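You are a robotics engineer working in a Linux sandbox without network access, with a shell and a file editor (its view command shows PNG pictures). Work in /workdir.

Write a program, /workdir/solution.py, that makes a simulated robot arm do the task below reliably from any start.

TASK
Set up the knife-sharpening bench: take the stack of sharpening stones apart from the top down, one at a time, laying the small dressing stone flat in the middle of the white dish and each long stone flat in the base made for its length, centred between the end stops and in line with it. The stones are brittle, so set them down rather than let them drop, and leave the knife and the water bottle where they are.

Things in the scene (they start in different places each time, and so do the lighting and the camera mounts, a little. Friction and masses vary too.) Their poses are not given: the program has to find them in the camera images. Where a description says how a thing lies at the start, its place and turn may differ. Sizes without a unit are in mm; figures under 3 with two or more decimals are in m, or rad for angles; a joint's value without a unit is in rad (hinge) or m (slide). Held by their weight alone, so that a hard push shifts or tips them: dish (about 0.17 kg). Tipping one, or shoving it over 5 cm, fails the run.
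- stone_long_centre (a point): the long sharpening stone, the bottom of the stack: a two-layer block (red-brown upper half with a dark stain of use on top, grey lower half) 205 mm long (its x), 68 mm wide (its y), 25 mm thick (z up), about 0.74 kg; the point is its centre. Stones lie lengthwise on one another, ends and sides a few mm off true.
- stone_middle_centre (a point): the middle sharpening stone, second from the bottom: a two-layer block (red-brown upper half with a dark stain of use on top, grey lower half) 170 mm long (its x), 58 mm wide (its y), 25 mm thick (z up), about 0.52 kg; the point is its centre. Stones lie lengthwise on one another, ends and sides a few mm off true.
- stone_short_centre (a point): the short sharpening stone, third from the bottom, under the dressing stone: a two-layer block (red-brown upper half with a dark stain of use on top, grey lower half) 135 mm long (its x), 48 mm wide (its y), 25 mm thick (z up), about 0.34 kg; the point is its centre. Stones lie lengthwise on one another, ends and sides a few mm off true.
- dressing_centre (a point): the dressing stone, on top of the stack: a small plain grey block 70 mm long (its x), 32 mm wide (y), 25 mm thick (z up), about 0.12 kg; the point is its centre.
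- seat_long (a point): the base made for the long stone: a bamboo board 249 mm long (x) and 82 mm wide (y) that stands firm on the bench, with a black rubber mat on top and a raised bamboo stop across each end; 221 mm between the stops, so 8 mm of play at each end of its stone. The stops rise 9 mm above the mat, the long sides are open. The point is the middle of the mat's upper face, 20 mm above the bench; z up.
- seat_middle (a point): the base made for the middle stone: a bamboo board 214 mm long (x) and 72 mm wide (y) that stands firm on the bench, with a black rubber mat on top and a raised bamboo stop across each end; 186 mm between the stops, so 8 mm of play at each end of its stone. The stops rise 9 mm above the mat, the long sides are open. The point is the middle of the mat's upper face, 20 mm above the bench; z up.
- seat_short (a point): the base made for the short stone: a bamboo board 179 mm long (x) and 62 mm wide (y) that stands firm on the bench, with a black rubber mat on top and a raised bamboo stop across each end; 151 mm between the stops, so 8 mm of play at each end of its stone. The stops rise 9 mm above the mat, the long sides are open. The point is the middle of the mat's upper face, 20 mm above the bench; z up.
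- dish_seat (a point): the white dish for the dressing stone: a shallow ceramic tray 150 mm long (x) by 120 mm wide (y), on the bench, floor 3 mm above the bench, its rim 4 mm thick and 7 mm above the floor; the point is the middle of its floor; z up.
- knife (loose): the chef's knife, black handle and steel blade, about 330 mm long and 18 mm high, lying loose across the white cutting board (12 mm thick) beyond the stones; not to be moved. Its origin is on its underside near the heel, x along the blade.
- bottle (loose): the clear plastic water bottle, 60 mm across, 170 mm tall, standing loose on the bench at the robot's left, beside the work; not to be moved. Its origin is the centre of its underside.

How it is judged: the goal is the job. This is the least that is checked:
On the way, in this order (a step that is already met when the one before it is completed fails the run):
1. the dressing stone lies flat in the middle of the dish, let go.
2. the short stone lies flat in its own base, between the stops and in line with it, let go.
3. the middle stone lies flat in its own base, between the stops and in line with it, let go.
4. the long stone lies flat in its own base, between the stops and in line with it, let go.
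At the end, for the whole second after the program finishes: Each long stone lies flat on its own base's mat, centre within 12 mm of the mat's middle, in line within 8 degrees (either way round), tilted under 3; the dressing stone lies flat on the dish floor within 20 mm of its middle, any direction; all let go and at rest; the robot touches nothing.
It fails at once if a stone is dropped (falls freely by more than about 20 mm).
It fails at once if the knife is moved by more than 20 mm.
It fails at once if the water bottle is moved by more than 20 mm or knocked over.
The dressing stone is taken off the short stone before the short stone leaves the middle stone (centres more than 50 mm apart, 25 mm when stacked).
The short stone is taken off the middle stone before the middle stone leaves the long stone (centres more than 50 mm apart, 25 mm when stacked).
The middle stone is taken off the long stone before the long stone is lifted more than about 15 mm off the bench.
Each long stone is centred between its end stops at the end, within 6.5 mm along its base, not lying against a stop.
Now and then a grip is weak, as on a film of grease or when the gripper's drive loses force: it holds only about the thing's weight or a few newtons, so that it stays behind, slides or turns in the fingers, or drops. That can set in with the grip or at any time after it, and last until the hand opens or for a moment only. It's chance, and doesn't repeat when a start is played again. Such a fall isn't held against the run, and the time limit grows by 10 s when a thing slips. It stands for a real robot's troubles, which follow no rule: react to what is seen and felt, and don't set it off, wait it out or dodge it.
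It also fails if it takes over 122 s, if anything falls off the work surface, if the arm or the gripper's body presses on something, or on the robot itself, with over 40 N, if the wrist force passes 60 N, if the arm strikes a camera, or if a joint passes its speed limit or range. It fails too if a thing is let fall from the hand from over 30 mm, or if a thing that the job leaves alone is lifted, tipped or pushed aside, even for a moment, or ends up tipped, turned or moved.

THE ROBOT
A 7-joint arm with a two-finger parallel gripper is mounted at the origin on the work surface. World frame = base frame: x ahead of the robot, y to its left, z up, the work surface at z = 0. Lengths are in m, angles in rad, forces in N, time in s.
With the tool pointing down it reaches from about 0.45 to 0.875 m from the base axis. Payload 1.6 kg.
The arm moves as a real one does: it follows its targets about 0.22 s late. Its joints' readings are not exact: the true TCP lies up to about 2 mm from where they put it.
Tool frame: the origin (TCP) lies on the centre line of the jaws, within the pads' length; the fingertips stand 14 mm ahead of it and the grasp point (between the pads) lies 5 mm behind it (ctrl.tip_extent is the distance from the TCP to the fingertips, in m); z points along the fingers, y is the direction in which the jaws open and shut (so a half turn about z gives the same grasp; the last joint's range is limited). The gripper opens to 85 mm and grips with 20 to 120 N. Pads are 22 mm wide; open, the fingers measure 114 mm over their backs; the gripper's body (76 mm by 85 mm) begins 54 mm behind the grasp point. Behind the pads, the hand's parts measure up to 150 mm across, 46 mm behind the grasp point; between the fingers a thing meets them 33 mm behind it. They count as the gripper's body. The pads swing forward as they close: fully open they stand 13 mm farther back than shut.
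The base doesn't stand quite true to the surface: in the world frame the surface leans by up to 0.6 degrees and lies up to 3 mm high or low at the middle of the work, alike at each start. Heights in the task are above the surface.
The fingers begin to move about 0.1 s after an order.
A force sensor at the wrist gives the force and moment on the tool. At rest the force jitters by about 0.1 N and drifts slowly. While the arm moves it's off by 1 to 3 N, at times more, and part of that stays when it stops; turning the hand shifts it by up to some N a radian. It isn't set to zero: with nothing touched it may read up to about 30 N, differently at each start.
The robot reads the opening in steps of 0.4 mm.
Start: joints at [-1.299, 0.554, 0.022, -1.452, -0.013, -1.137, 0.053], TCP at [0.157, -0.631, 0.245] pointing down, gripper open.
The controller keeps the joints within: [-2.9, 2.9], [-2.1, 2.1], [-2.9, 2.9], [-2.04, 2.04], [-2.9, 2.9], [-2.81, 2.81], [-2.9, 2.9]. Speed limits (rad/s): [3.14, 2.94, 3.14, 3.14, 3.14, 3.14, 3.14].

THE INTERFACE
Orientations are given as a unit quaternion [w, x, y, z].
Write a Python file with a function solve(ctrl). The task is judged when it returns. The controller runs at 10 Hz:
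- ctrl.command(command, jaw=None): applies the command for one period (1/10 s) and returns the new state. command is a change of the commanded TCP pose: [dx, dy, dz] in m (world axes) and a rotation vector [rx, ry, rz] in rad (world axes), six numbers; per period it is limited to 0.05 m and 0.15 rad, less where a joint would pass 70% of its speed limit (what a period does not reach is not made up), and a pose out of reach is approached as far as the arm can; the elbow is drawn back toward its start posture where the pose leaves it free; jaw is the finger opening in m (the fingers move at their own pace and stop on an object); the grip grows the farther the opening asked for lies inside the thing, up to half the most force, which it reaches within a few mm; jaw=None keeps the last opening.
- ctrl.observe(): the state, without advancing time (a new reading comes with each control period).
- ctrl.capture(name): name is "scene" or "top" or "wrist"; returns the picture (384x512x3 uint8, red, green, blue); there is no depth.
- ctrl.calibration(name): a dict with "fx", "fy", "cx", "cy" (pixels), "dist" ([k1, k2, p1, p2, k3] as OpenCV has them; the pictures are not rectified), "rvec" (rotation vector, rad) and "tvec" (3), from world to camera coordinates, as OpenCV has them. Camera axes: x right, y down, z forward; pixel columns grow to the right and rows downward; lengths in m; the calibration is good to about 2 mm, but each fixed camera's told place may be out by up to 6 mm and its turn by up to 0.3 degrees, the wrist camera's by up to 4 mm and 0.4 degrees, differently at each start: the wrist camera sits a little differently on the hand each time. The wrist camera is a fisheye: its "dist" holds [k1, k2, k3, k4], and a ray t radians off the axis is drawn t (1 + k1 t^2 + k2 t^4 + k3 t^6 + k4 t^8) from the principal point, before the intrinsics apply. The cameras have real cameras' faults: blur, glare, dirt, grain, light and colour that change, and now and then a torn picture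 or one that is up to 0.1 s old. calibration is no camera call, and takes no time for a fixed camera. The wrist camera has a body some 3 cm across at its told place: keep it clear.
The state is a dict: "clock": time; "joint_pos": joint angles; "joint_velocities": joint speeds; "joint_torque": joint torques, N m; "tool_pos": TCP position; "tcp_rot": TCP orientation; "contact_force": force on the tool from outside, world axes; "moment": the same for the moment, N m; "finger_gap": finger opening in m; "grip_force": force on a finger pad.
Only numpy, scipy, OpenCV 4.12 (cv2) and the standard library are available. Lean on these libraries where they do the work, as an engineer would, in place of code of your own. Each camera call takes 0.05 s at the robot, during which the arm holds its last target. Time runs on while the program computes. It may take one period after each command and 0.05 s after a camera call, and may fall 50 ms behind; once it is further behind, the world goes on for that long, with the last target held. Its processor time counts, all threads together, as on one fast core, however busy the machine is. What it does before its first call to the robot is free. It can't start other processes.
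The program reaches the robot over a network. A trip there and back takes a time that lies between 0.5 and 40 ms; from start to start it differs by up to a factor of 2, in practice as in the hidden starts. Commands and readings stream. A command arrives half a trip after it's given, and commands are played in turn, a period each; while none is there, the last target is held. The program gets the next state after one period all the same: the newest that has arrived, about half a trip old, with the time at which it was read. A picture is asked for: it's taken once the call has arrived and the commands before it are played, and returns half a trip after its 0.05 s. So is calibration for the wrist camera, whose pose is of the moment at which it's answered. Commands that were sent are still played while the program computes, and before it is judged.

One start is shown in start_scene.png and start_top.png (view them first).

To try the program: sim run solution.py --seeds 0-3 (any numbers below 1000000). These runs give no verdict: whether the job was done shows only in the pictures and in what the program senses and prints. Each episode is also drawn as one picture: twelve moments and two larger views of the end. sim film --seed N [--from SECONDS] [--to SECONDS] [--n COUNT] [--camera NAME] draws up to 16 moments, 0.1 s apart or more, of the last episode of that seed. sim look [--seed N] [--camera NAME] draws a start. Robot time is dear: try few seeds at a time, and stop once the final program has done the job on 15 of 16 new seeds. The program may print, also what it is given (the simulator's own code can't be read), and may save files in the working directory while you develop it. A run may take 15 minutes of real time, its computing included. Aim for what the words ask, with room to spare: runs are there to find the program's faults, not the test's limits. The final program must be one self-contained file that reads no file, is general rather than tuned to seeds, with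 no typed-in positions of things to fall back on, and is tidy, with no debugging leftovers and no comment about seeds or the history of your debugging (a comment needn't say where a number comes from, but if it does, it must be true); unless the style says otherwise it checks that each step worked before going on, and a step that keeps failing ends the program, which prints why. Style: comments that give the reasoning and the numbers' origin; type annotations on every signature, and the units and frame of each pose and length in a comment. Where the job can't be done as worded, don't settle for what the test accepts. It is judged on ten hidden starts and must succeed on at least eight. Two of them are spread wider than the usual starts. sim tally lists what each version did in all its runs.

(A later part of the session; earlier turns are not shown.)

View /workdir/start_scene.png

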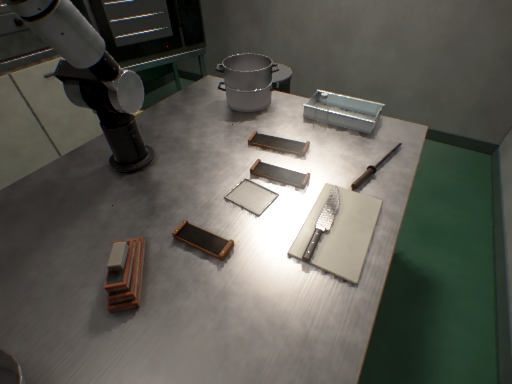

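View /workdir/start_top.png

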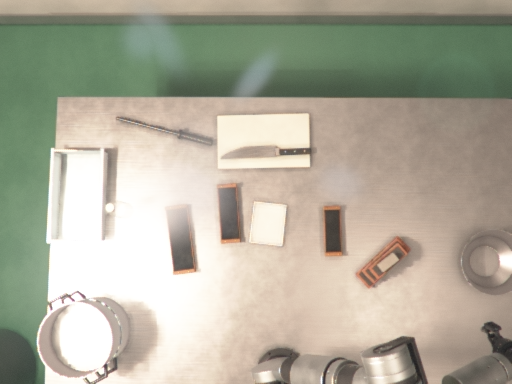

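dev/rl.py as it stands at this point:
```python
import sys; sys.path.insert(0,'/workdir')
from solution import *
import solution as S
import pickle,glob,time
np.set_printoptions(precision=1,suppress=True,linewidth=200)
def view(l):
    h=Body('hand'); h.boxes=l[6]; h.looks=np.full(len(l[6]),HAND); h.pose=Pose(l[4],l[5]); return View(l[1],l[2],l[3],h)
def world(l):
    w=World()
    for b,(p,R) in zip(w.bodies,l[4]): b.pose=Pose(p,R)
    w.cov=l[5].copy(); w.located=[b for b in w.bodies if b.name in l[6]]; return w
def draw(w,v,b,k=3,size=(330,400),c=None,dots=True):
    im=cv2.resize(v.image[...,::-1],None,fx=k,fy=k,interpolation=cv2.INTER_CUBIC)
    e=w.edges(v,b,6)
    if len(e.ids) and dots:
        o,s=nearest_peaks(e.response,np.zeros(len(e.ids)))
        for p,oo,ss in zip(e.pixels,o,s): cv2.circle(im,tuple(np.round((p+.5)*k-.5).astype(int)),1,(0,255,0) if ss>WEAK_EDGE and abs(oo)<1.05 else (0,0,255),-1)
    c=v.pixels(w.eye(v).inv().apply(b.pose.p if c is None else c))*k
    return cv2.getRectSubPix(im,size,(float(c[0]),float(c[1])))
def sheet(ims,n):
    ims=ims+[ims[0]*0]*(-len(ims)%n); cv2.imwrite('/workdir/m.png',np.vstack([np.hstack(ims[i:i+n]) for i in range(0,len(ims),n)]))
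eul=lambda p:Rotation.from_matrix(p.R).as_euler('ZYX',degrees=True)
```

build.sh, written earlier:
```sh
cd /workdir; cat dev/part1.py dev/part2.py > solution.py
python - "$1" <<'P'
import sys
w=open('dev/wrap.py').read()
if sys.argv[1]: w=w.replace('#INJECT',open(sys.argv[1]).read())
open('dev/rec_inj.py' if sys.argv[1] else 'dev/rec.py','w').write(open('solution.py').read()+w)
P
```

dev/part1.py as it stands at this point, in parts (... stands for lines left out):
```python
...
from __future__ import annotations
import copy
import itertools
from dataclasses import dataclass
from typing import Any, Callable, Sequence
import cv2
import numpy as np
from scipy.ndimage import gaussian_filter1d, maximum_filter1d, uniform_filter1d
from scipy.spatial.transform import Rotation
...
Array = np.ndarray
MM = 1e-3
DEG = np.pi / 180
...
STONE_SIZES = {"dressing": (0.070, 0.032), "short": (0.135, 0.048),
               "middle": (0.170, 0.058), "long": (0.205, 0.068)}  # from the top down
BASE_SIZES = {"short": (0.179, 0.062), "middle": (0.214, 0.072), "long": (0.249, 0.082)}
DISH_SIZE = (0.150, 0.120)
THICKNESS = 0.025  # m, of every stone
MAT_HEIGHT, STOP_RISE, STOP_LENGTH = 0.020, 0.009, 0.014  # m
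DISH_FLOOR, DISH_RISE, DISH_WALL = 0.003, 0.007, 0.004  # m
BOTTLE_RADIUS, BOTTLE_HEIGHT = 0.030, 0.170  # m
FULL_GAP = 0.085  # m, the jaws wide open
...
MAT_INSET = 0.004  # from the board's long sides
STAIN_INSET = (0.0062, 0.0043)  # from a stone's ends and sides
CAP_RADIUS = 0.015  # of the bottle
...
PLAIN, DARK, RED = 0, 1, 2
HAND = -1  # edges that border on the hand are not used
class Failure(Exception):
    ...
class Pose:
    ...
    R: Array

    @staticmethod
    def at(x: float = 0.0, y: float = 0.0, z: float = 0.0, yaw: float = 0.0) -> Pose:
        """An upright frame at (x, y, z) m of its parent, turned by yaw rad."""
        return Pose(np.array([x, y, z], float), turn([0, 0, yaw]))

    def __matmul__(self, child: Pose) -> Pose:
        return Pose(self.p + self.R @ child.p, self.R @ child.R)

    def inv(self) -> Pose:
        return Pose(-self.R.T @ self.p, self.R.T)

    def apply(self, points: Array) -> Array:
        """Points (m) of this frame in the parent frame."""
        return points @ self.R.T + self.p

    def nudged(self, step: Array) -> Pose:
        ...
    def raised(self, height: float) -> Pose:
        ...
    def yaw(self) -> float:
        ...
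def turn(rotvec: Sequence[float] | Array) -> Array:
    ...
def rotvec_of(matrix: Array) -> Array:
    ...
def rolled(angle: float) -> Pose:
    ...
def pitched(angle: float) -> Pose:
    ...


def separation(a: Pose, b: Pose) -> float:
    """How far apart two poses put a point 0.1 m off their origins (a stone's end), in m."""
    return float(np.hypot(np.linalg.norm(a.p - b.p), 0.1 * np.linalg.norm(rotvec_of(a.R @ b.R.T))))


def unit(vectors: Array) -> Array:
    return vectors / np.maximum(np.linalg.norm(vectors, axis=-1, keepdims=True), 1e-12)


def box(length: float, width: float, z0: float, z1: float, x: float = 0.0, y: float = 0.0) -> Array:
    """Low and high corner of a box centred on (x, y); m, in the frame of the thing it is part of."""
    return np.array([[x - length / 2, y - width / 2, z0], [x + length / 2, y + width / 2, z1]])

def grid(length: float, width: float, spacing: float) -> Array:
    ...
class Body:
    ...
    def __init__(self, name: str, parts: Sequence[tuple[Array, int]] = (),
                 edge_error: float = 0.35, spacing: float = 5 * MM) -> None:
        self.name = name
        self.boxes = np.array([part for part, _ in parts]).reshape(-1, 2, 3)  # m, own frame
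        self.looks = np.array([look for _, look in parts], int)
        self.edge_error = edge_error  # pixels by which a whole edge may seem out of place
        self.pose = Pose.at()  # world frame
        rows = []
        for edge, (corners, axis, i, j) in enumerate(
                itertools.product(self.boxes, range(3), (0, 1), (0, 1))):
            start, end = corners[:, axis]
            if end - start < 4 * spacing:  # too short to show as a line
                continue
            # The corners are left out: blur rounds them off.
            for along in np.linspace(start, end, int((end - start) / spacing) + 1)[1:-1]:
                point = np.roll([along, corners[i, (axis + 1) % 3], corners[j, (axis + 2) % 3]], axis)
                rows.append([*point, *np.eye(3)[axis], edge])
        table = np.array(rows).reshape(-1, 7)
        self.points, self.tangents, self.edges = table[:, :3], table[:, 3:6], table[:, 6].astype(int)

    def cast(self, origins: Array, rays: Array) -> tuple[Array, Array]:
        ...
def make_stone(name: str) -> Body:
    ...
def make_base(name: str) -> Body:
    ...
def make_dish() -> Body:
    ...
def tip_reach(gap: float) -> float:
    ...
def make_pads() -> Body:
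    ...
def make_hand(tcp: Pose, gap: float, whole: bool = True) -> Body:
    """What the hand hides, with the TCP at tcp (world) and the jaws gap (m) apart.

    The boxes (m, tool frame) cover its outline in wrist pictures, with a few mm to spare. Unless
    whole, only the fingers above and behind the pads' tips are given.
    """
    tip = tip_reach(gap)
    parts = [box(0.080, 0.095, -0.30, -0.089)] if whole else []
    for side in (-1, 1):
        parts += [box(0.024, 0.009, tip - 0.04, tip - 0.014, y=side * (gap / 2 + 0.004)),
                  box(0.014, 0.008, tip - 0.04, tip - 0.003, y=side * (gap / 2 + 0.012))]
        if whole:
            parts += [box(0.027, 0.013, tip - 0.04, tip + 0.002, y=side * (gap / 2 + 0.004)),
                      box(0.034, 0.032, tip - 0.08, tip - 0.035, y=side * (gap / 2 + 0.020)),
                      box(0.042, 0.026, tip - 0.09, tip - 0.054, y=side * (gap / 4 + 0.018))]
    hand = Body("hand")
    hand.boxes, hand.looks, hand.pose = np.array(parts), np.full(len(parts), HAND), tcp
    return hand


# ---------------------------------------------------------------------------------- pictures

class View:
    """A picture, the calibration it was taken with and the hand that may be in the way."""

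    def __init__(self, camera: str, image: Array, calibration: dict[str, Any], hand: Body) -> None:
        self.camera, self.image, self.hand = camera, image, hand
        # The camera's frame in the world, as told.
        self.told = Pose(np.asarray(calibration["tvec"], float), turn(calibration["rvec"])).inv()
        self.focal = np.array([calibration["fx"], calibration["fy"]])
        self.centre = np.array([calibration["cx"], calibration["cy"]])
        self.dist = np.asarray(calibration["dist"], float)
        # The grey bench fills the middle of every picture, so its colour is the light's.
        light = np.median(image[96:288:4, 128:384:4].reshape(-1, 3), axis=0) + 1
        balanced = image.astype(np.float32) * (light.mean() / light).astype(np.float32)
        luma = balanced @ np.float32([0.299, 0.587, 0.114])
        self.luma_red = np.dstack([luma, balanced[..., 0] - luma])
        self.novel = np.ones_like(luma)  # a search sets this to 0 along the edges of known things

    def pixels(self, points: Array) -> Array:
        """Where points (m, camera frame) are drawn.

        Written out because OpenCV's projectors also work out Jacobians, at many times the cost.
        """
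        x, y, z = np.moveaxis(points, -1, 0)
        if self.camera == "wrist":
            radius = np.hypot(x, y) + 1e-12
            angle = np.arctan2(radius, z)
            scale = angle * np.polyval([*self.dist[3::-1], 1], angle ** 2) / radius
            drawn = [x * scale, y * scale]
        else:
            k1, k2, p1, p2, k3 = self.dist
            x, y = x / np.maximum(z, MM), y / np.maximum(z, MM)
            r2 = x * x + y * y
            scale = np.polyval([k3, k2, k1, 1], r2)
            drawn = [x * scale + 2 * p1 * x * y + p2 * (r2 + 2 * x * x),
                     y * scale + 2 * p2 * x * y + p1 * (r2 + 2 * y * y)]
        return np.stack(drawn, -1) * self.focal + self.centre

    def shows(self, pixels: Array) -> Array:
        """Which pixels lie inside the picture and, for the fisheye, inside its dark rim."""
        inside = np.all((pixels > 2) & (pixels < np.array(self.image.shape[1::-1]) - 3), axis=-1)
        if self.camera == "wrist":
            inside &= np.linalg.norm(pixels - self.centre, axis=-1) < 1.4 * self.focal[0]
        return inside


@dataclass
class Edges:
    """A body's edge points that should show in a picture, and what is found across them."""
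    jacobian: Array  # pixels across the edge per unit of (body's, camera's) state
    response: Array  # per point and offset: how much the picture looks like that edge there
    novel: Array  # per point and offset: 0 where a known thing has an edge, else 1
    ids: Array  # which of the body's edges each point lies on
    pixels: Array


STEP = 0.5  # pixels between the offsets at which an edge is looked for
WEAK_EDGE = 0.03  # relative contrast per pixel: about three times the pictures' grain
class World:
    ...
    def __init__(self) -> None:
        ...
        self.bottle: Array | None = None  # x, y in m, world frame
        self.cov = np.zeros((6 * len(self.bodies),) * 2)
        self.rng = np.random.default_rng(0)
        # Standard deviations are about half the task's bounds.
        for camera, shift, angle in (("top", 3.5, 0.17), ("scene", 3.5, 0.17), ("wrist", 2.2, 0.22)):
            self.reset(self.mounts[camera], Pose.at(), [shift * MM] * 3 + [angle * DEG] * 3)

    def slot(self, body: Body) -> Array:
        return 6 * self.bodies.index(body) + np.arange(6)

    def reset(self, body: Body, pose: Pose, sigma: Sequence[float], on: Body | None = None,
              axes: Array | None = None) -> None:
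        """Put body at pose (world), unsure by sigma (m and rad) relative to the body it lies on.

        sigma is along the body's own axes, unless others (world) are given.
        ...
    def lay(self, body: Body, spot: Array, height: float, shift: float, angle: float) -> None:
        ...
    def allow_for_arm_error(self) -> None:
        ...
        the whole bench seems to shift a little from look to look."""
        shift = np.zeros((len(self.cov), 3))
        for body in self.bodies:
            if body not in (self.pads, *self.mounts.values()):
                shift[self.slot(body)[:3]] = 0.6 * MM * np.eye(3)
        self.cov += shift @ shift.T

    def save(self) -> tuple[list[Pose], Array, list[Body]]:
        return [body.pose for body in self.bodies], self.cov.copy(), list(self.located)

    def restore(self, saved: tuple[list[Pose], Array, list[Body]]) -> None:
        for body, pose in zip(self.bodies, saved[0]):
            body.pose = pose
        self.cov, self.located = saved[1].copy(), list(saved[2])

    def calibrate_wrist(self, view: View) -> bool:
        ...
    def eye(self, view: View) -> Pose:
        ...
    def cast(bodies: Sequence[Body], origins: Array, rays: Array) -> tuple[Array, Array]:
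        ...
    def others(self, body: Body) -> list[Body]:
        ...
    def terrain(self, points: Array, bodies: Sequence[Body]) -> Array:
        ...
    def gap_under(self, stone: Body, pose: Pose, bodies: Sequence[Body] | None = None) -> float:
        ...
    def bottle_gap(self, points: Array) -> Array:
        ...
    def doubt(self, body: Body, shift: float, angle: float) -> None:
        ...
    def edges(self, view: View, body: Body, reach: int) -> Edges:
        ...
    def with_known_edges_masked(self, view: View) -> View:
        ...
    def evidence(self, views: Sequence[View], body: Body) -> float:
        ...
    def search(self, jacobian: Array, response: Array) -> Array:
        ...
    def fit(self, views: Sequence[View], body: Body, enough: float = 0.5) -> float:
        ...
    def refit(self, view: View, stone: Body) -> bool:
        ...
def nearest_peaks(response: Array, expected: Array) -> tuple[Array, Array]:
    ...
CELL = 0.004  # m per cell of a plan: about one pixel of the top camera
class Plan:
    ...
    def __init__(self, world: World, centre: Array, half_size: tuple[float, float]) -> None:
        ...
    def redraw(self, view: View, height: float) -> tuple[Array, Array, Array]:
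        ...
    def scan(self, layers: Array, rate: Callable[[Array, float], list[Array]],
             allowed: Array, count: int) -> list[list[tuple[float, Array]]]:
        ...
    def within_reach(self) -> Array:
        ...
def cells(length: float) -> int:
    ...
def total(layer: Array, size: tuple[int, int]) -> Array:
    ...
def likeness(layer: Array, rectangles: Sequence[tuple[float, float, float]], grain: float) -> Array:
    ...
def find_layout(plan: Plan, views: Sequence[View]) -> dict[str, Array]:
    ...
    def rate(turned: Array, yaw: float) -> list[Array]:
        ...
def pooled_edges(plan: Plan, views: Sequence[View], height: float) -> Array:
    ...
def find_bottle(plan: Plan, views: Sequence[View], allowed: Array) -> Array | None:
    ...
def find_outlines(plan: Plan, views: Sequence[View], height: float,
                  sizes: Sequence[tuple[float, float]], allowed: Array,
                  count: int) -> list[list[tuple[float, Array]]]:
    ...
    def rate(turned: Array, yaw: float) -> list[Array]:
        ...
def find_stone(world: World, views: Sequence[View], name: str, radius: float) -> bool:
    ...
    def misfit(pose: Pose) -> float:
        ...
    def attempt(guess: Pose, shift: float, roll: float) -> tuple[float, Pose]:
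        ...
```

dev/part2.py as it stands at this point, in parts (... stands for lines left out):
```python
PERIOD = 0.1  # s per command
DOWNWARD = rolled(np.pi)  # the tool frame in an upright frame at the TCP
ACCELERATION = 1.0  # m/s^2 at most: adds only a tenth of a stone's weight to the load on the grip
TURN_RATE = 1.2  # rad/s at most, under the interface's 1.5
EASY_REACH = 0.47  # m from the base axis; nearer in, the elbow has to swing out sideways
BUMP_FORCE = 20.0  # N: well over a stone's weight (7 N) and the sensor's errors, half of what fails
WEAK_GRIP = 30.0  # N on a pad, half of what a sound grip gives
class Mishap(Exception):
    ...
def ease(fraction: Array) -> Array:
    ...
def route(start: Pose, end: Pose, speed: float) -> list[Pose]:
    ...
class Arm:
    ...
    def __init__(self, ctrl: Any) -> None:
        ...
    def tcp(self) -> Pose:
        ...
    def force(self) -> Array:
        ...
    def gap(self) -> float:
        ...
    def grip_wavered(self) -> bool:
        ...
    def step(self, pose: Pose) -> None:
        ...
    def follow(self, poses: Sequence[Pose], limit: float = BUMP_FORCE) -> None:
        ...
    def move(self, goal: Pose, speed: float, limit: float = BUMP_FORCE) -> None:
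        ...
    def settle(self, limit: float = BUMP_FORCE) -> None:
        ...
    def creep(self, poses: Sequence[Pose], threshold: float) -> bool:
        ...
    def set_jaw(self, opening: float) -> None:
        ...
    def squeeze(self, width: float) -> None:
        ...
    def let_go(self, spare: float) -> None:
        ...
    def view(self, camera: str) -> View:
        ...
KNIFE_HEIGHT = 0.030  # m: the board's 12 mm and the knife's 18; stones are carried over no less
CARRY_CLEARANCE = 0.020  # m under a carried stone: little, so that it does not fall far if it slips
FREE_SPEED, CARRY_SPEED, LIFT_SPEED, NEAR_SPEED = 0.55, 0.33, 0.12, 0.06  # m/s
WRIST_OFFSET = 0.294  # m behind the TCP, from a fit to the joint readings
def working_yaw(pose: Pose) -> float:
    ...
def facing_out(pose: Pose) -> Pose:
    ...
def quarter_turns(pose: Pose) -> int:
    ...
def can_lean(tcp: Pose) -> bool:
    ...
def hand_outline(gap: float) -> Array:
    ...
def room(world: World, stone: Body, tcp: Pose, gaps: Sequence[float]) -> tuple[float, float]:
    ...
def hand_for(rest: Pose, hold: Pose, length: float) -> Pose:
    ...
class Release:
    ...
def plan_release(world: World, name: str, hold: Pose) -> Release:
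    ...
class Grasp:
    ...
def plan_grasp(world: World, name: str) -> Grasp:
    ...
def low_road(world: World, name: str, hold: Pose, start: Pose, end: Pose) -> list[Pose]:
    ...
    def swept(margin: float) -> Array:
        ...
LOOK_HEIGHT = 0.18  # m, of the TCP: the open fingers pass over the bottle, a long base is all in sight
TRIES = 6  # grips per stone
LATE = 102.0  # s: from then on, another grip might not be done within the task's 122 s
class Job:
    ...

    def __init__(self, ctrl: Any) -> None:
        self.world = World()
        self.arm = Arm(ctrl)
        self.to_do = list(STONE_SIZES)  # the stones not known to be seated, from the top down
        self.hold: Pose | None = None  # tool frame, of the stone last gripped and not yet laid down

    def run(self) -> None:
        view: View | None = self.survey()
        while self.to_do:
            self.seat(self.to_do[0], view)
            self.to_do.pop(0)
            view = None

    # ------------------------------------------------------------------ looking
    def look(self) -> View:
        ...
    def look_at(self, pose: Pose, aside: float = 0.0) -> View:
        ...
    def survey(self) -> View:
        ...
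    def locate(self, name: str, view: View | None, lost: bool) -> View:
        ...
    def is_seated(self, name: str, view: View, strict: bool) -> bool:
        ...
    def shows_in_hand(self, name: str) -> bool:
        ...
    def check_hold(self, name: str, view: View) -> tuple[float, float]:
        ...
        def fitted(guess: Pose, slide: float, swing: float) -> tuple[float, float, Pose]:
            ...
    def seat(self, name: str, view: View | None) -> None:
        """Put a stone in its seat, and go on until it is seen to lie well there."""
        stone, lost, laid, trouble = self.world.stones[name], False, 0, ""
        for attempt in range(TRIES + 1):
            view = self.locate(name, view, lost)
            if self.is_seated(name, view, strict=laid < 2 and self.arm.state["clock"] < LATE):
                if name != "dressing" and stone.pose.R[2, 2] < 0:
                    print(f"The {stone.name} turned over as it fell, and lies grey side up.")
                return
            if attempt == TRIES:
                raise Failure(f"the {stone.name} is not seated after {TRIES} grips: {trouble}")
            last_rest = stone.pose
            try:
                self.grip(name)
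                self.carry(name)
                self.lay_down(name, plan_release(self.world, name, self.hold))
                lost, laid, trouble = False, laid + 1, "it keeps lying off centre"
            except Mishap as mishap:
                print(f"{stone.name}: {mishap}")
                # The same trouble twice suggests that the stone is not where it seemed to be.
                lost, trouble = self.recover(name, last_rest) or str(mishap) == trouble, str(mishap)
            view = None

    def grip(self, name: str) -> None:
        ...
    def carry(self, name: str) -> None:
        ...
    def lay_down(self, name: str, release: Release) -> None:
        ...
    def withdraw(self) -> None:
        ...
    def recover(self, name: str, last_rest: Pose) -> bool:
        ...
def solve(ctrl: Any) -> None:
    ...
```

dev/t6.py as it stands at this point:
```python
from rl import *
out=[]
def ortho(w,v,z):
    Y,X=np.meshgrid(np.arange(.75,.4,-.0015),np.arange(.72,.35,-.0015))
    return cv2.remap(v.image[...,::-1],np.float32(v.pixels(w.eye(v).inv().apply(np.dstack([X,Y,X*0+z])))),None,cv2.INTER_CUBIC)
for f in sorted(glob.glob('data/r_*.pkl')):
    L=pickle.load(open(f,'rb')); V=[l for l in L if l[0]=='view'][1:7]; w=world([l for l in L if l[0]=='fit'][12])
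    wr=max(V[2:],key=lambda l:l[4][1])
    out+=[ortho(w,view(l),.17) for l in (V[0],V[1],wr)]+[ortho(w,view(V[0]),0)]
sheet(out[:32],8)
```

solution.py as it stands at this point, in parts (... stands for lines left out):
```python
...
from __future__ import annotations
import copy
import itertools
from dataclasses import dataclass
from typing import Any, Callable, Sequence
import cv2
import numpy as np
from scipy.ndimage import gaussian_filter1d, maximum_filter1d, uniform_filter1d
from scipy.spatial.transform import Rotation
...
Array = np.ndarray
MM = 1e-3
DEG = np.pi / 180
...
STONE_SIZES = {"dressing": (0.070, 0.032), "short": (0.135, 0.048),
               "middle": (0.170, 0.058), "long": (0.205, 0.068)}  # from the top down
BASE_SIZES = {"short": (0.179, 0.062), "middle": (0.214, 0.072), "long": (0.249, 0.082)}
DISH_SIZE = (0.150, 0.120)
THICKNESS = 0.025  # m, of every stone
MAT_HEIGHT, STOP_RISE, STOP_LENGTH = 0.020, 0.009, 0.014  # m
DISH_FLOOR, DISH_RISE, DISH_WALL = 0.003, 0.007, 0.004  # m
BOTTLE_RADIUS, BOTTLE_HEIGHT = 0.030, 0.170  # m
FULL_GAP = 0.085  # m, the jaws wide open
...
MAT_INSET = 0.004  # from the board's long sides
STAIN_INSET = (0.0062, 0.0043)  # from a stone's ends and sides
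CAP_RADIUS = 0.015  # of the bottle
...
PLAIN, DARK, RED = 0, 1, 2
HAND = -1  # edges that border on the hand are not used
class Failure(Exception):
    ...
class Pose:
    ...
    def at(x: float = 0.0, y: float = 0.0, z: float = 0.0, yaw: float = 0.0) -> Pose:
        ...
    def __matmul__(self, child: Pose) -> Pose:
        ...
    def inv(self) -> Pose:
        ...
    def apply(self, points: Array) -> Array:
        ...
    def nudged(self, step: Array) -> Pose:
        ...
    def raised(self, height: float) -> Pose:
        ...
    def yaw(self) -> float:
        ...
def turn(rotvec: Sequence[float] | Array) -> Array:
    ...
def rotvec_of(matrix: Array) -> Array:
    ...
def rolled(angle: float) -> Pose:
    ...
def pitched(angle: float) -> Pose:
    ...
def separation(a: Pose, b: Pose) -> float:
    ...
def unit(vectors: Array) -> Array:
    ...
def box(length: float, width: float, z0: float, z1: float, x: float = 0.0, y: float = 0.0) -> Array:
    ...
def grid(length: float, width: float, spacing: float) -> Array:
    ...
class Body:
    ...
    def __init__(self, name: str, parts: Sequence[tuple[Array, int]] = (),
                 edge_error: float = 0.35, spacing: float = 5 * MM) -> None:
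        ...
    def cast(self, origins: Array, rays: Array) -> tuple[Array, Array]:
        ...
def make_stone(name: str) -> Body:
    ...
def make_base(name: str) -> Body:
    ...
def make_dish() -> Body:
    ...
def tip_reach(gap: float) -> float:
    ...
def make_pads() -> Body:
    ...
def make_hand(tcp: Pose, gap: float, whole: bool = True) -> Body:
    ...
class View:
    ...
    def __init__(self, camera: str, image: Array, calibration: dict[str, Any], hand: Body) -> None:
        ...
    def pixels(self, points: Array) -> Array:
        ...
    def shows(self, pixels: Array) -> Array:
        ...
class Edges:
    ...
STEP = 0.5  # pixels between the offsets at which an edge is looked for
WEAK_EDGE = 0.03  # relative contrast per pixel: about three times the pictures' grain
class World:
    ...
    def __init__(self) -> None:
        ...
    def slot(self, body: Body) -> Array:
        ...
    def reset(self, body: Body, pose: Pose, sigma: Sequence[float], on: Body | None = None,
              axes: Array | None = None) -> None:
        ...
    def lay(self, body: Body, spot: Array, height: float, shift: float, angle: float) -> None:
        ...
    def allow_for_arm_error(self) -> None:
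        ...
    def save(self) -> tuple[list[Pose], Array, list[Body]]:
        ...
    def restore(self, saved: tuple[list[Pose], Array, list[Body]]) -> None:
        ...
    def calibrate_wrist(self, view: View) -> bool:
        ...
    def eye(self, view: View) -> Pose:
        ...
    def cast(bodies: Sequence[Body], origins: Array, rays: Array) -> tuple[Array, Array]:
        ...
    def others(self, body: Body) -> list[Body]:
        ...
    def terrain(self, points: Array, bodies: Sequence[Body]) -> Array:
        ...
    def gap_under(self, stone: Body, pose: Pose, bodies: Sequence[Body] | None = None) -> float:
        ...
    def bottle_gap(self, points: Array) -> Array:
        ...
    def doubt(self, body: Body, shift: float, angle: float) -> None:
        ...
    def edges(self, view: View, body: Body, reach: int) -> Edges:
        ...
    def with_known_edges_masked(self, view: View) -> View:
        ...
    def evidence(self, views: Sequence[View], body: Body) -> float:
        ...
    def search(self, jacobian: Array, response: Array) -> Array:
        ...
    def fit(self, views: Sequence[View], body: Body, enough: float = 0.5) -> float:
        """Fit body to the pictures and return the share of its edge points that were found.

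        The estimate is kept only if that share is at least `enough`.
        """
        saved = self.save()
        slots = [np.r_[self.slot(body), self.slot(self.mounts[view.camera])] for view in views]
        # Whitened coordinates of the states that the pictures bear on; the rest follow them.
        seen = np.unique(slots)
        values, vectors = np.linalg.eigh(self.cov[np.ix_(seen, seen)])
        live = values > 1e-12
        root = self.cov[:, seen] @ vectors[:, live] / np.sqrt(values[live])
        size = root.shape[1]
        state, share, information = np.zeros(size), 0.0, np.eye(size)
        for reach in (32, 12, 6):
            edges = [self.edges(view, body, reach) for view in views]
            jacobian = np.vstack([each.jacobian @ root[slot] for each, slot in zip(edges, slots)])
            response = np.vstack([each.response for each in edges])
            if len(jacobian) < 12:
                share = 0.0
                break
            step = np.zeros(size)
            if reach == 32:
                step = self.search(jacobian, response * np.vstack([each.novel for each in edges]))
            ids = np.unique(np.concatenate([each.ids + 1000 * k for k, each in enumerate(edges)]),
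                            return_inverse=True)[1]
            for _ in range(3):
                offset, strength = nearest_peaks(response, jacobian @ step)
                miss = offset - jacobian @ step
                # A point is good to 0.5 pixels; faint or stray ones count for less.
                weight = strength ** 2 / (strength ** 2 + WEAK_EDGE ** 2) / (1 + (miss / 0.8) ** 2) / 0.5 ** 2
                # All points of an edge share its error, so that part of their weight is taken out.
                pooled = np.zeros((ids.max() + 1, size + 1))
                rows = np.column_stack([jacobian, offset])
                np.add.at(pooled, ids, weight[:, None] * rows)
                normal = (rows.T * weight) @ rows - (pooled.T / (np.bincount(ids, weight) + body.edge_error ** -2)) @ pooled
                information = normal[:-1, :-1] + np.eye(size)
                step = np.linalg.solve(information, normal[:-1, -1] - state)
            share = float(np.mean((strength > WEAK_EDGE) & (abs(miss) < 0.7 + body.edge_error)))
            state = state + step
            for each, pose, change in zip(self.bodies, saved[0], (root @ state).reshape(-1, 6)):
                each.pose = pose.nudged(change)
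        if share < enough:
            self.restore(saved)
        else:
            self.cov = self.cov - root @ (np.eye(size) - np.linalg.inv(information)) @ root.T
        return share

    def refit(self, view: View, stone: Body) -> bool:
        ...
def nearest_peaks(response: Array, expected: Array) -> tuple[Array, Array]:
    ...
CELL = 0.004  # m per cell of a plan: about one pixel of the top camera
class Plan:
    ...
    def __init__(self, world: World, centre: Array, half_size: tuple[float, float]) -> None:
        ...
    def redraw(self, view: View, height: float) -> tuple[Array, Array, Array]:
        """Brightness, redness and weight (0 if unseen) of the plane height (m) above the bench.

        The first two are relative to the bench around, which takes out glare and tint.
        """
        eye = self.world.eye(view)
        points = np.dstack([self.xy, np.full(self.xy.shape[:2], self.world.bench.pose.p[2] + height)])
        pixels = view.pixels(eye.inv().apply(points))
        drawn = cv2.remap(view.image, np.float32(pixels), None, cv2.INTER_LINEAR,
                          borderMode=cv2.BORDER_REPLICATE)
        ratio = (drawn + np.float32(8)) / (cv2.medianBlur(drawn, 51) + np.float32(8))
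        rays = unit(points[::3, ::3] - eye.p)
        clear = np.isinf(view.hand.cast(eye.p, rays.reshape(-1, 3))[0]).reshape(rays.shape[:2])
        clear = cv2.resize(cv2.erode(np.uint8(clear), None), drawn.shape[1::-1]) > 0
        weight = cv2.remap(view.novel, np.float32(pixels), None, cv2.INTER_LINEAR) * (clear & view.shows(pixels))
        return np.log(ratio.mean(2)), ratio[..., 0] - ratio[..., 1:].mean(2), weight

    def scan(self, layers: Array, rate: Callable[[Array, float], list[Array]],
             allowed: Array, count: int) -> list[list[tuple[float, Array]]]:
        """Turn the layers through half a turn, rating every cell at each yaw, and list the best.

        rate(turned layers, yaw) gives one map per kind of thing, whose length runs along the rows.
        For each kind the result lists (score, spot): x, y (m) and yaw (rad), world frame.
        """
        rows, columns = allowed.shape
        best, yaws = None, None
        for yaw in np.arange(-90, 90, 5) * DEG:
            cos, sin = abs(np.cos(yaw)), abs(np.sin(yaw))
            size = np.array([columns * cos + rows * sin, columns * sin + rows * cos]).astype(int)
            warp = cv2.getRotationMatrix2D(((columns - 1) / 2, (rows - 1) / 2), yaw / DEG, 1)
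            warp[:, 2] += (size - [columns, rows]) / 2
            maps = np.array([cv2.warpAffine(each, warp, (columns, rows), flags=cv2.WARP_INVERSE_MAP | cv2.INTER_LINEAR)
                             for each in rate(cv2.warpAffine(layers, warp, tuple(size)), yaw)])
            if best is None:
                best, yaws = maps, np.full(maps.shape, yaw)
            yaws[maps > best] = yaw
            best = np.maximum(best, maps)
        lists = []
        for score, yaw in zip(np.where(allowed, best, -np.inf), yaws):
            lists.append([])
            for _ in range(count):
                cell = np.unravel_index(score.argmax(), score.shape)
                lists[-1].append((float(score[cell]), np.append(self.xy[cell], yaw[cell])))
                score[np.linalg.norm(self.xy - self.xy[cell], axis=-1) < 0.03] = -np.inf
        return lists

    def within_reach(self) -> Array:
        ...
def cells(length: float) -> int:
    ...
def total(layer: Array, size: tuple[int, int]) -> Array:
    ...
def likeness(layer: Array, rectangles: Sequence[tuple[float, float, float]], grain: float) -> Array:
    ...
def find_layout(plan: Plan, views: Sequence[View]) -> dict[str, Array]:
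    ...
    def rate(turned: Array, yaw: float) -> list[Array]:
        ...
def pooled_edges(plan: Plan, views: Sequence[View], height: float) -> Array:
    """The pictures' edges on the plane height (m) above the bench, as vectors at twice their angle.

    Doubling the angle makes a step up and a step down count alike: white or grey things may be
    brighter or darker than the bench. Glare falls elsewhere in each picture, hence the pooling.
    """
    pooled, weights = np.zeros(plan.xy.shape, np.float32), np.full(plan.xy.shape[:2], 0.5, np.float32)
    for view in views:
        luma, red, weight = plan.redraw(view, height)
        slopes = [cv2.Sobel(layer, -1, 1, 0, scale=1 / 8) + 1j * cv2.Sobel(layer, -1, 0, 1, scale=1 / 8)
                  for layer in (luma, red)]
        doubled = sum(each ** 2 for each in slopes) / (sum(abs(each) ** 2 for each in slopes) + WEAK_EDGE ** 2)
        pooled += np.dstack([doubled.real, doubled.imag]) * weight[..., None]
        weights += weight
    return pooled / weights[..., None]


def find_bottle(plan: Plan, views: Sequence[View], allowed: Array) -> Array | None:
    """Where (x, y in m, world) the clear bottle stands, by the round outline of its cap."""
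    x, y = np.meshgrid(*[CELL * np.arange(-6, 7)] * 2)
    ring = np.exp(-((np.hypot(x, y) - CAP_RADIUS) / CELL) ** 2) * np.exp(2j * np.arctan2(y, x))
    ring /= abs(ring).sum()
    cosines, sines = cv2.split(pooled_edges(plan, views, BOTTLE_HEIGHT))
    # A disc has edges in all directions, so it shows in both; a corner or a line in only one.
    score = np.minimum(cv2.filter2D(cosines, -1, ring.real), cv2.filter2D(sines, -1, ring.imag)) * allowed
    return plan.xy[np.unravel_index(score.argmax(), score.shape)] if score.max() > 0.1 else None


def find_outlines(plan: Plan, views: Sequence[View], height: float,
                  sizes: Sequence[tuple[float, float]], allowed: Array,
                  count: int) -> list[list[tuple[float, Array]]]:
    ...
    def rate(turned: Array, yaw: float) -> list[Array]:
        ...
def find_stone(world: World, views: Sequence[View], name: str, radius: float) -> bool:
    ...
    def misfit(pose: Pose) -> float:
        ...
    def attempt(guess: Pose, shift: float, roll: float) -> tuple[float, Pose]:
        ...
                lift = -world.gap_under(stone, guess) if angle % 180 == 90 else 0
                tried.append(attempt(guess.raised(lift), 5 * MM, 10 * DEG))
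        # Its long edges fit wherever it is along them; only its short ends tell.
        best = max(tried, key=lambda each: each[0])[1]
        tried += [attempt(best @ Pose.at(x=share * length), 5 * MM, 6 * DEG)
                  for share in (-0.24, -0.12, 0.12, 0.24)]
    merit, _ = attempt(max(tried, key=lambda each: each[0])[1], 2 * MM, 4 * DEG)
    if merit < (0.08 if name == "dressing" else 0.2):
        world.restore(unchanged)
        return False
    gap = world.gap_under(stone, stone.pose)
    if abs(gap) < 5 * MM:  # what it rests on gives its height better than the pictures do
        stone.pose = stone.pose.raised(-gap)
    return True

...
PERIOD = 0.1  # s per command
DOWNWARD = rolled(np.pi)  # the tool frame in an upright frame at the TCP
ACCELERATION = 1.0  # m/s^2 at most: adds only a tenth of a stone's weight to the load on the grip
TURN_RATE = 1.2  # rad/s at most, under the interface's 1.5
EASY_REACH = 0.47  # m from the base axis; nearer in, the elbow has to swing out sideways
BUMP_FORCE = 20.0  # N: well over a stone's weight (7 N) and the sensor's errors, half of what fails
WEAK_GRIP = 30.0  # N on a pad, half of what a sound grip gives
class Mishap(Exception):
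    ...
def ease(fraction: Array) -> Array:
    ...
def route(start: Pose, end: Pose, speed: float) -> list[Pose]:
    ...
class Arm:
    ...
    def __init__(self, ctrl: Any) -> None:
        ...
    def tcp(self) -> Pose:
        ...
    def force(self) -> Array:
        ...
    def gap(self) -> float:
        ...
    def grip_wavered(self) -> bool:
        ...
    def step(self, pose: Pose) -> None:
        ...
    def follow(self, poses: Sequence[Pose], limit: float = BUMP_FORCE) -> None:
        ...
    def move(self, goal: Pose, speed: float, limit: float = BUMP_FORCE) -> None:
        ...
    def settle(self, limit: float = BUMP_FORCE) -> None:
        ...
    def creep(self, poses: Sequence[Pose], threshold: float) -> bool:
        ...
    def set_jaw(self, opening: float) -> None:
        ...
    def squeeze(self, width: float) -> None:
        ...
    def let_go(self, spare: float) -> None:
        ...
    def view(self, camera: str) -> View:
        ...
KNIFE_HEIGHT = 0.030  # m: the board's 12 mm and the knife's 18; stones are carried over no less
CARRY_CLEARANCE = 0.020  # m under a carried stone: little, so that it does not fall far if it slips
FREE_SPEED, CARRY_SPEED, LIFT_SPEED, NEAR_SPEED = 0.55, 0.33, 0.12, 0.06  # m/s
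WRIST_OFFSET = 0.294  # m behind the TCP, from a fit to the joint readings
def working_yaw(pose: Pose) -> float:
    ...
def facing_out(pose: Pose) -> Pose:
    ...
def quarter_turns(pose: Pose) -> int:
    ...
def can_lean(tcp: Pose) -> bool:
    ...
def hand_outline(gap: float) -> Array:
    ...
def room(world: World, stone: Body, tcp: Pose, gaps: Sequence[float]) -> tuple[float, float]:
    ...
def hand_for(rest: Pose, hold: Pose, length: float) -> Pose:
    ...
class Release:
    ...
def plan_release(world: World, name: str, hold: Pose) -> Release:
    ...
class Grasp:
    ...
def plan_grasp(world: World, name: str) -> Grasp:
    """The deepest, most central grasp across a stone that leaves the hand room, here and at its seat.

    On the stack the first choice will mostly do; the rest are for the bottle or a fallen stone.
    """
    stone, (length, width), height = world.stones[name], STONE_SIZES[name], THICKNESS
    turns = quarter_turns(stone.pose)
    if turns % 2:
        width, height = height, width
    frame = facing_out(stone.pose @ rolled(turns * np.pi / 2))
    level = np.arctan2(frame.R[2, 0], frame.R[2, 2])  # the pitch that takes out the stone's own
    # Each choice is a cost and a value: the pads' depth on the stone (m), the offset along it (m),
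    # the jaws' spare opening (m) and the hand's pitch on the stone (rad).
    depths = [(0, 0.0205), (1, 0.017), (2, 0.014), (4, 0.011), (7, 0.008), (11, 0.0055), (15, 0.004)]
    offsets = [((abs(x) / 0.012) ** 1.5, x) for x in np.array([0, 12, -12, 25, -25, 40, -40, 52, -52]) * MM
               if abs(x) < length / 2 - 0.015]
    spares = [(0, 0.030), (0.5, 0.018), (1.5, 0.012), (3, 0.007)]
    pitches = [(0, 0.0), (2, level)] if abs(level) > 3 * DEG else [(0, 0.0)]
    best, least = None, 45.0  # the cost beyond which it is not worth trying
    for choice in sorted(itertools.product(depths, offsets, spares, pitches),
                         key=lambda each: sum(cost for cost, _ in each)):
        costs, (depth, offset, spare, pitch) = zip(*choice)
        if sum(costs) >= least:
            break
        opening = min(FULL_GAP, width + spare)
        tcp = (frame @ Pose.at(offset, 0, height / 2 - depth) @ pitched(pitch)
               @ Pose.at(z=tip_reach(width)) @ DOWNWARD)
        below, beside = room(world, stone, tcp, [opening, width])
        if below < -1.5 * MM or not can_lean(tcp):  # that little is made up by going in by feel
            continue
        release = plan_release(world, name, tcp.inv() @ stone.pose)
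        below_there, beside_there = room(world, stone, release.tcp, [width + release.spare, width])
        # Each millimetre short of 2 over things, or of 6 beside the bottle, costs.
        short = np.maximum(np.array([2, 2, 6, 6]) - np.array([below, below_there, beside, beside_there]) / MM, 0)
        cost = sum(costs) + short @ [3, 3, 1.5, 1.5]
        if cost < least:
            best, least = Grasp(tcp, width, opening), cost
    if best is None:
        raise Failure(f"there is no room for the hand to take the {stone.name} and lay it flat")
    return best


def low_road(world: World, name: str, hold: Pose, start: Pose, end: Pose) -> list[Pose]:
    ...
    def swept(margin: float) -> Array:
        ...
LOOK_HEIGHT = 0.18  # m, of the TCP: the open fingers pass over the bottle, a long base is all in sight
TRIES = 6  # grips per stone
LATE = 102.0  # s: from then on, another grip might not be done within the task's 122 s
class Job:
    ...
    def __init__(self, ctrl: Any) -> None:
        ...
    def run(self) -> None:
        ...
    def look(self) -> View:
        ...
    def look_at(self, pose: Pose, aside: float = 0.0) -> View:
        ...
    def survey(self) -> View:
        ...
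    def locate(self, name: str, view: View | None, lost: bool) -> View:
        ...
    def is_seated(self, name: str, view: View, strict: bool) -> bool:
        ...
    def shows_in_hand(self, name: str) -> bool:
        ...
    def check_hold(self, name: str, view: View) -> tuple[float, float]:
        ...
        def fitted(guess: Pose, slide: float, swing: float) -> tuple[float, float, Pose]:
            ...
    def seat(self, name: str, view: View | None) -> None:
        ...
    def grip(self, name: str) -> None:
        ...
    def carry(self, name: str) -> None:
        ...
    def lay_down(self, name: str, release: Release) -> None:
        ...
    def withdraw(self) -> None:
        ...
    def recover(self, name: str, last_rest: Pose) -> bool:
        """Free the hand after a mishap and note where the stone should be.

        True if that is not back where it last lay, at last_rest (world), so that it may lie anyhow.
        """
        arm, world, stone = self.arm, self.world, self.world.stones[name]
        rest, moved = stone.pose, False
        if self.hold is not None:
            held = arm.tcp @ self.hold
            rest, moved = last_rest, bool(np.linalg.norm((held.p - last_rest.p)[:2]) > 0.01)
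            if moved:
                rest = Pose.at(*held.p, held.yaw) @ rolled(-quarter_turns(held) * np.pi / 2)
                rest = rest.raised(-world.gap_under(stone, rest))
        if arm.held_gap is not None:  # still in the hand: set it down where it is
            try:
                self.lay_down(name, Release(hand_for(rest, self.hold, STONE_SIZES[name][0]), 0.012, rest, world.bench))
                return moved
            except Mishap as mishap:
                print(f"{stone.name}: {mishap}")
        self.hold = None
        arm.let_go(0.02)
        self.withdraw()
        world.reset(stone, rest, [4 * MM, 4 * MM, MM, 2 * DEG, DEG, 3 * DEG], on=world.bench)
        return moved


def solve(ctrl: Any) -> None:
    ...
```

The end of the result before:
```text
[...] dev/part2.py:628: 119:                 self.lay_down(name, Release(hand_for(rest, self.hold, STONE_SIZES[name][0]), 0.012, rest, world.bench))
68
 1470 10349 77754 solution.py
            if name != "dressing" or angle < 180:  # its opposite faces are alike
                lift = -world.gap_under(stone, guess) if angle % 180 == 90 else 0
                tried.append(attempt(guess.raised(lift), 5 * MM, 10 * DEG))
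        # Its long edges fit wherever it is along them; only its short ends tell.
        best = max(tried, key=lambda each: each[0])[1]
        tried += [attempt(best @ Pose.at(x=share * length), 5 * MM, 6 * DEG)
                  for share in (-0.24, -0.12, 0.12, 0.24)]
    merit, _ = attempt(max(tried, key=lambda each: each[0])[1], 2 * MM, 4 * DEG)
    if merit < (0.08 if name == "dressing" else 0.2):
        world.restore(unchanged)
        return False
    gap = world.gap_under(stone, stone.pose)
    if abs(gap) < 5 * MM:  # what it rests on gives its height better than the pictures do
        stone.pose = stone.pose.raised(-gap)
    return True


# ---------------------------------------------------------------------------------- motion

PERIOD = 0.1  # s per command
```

```bash
cd /workdir && python - <<'P'
def rep(f,pairs):
    s=open(f).read()
    for a,b in pairs:
        assert s.count(a)==1,a
        s=s.replace(a,b)
    open(f,'w').write(s)
rep('dev/part1.py',[
("""                normal = (rows.T * weight) @ rows - (pooled.T / (np.bincount(ids, weight) + body.edge_error ** -2)) @ pooled
""","""                shared = (pooled.T / (np.bincount(ids, weight) + body.edge_error ** -2)) @ pooled
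                normal = (rows.T * weight) @ rows - shared
"""),
("""        weight = cv2.remap(view.novel, np.float32(pixels), None, cv2.INTER_LINEAR) * (clear & view.shows(pixels))
""","""        novel = cv2.remap(view.novel, np.float32(pixels), None, cv2.INTER_LINEAR)
        weight = novel * (clear & view.shows(pixels))
"""),
("""            maps = np.array([cv2.warpAffine(each, warp, (columns, rows), flags=cv2.WARP_INVERSE_MAP | cv2.INTER_LINEAR)
""","""            back = cv2.WARP_INVERSE_MAP | cv2.INTER_LINEAR
            maps = np.array([cv2.warpAffine(each, warp, (columns, rows), flags=back)
"""),
("""        doubled = sum(each ** 2 for each in slopes) / (sum(abs(each) ** 2 for each in slopes) + WEAK_EDGE ** 2)
""","""        power = sum(abs(each) ** 2 for each in slopes)
        doubled = sum(each ** 2 for each in slopes) / (power + WEAK_EDGE ** 2)
"""),
("""    return plan.xy[np.unravel_index(score.argmax(), score.shape)] if score.max() > 0.1 else None
""","""    if score.max() < 0.1:  # a perfect ring scores about 0.5
        return None
    return plan.xy[np.unravel_index(score.argmax(), score.shape)]
"""),
("""    if merit < (0.08 if name == "dressing" else 0.2):
""","""    if merit < (0.08 if name == "dressing" else 0.2):  # the grey one's outline is faint and all it has
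"""),
])
rep('dev/part2.py',[
("""        short = np.maximum(np.array([2, 2, 6, 6]) - np.array([below, below_there, beside, beside_there]) / MM, 0)
        cost = sum(costs) + short @ [3, 3, 1.5, 1.5]
""","""        clearances = np.array([below, below_there, beside, beside_there]) / MM
        cost = sum(costs) + np.maximum([2, 2, 6, 6] - clearances, 0) @ [3, 3, 1.5, 1.5]
"""),
("""            try:
                self.lay_down(name, Release(hand_for(rest, self.hold, STONE_SIZES[name][0]), 0.012, rest, world.bench))
""","""            tcp = hand_for(rest, self.hold, STONE_SIZES[name][0])
            try:
                self.lay_down(name, Release(tcp, 0.012, rest, world.bench))
"""),
])
P
sh dev/build.sh; python - <<'P'
import ast,re
src=open('/workdir/solution.py').read(); t=ast.parse(src)
for n in ast.walk(t):
    if isinstance(n,ast.FunctionDef):
        miss=[a.arg for a in n.args.args+n.args.kwonlyargs if a.annotation is None and a.arg!='self']
        if miss or n.returns is None: print('annot',n.name,miss)
        if not ast.get_docstring(n): print('nodoc',n.name,ast.unparse(n.args))
names=[n.name for n in ast.walk(t) if isinstance(n,(ast.FunctionDef,ast.ClassDef))]+[x.id for n in t.body if isinstance(n,ast.Assign) for tt in n.targets for x in ast.walk(tt) if isinstance(x,ast.Name)]+[a.asname or a.name for n in t.body if isinstance(n,(ast.Import,ast.ImportFrom)) for a in n.names]
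for nm in names:
    if len(re.findall(r'\b'+nm+r'\b',src))<2: print('unused',nm)
print(re.findall(r'(?i).*(?:seed|debug|open\(|TODO).*',src))
import numpy as np
CELL=.004;x, y = np.meshgrid(*[CELL * np.arange(-6, 7)] * 2)
ring = np.exp(-((np.hypot(x, y) - .015) / CELL) ** 2) * np.exp(2j * np.arctan2(y, x)); ring/=abs(ring).sum()
print((ring.real*np.cos(2*np.arctan2(y,x))).sum())
P
```

```text
nodoc unit vectors: Array
nodoc __matmul__ self, child: Pose
nodoc inv self
nodoc __init__ self, name: str, parts: Sequence[tuple[Array, int]]=(), edge_error: float=0.35, spacing: float=5 * MM
nodoc __init__ self, camera: str, image: Array, calibration: dict[str, Any], hand: Body
nodoc __init__ self
nodoc slot self, body: Body
nodoc save self
nodoc restore self, saved: tuple[list[Pose], Array, list[Body]]
nodoc others self, body: Body
nodoc rate turned: Array, yaw: float
nodoc rate turned: Array, yaw: float
nodoc __init__ self, ctrl: Any
nodoc __init__ self, ctrl: Any
nodoc run self
unused __matmul__
unused annotations
[]
0.4999921021393311
```

```bash
cd /workdir && export OMP_NUM_THREADS=1 && python - <<'P'
def rep(f,pairs):
    s=open(f).read()
    for a,b in pairs:
        assert s.count(a)==1,a
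        s=s.replace(a,b)
    open(f,'w').write(s)
rep('dev/part1.py',[
("""def unit(vectors: Array) -> Array:
""","""def unit(vectors: Array) -> Array:
    \"\"\"The vectors scaled to length one.\"\"\"
"""),
("""    def inv(self) -> Pose:
""","""    def inv(self) -> Pose:
        \"\"\"The parent frame in this one.\"\"\"
"""),
("""    def __matmul__(self, child: Pose) -> Pose:
""","""    def __matmul__(self, child: Pose) -> Pose:
        \"\"\"child, which is given in this frame, in this frame's parent.\"\"\"
"""),
("""spacing: float = 5 * MM) -> None:
        self.name = name
""","""spacing: float = 5 * MM) -> None:
        \"\"\"parts are (box, look); boxes and the points' spacing are in m, in the thing's own frame.\"\"\"
        self.name = name
"""),
("""    def slot(self, body: Body) -> Array:
""","""    def slot(self, body: Body) -> Array:
        \"\"\"The indices of a body's six states.\"\"\"
"""),
("""    def save(self) -> tuple[list[Pose], Array, list[Body]]:
""","""    def save(self) -> tuple[list[Pose], Array, list[Body]]:
        \"\"\"The whole estimate, for restore() to go back to after a fit that is only a trial.\"\"\"
"""),
("""        self.told = Pose(""","""        self.told = Pose("""),
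("""        self.focal = np.array([calibration["fx"], calibration["fy"]])
        self.centre = np.array([calibration["cx"], calibration["cy"]])
""","""        self.focal = np.array([calibration["fx"], calibration["fy"]])  # pixels
        self.centre = np.array([calibration["cx"], calibration["cy"]])  # pixels
"""),
("""        table = np.array(rows).reshape(-1, 7)
""","""        table = np.array(rows).reshape(-1, 7)  # point (m) and direction in the own frame, edge number
"""),
("""    pixels: Array


STEP""","""    pixels: Array  # where each point should be drawn


STEP"""),
])
rep('dev/part2.py',[
("""    def run(self) -> None:
""","""    def run(self) -> None:
        \"\"\"Seat the stones in turn; it ends with the empty hand standing still, clear above them.\"\"\"
"""),
("""                if name != "dressing" and stone.pose.R[2, 2] < 0:
                    print(f"The {stone.name} turned over as it fell, and lies grey side up.")
""","""                x, y, _ = (self.world.seats[name].pose.inv() @ stone.pose).p / MM
                print(f"The {stone.name} is seated, off centre by {x:.1f} mm along and {y:.1f} mm across.")
                if name != "dressing" and stone.pose.R[2, 2] < 0:
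                    print("It turned over as it fell, and lies grey side up.")
"""),
])
P
sh dev/build.sh; python - <<'P'
import sys; sys.path.insert(0,'dev')
from rl import *
g=[]
for f in sorted(glob.glob('data/r_*.pkl'))[:14]:
    L=pickle.load(open(f,'rb')); vs=[view(l) for l in L if l[0]=='view' and l[1]=='wrist'][1:5]
    for v in vs:
        lu=cv2.blur(v.luma_red[60:200,150:360,0],(1,3)); d=(lu[:,2:]-lu[:,:-2])/2/(cv2.blur(lu,(9,9))[:,1:-1]+15)
        g.append(1.48*np.median(abs(d)))
print(np.percentile(g,[10,50,90,100])*1000)
P
sim run --help | head -30
```

```text
[ 6.8  8.2 10.6 12.1]
usage: sim run [-h] [--seeds SEEDS] [--film] program

positional arguments:
  program

options:
  -h, --help     show this help message and exit
  --seeds SEEDS
  --film
```

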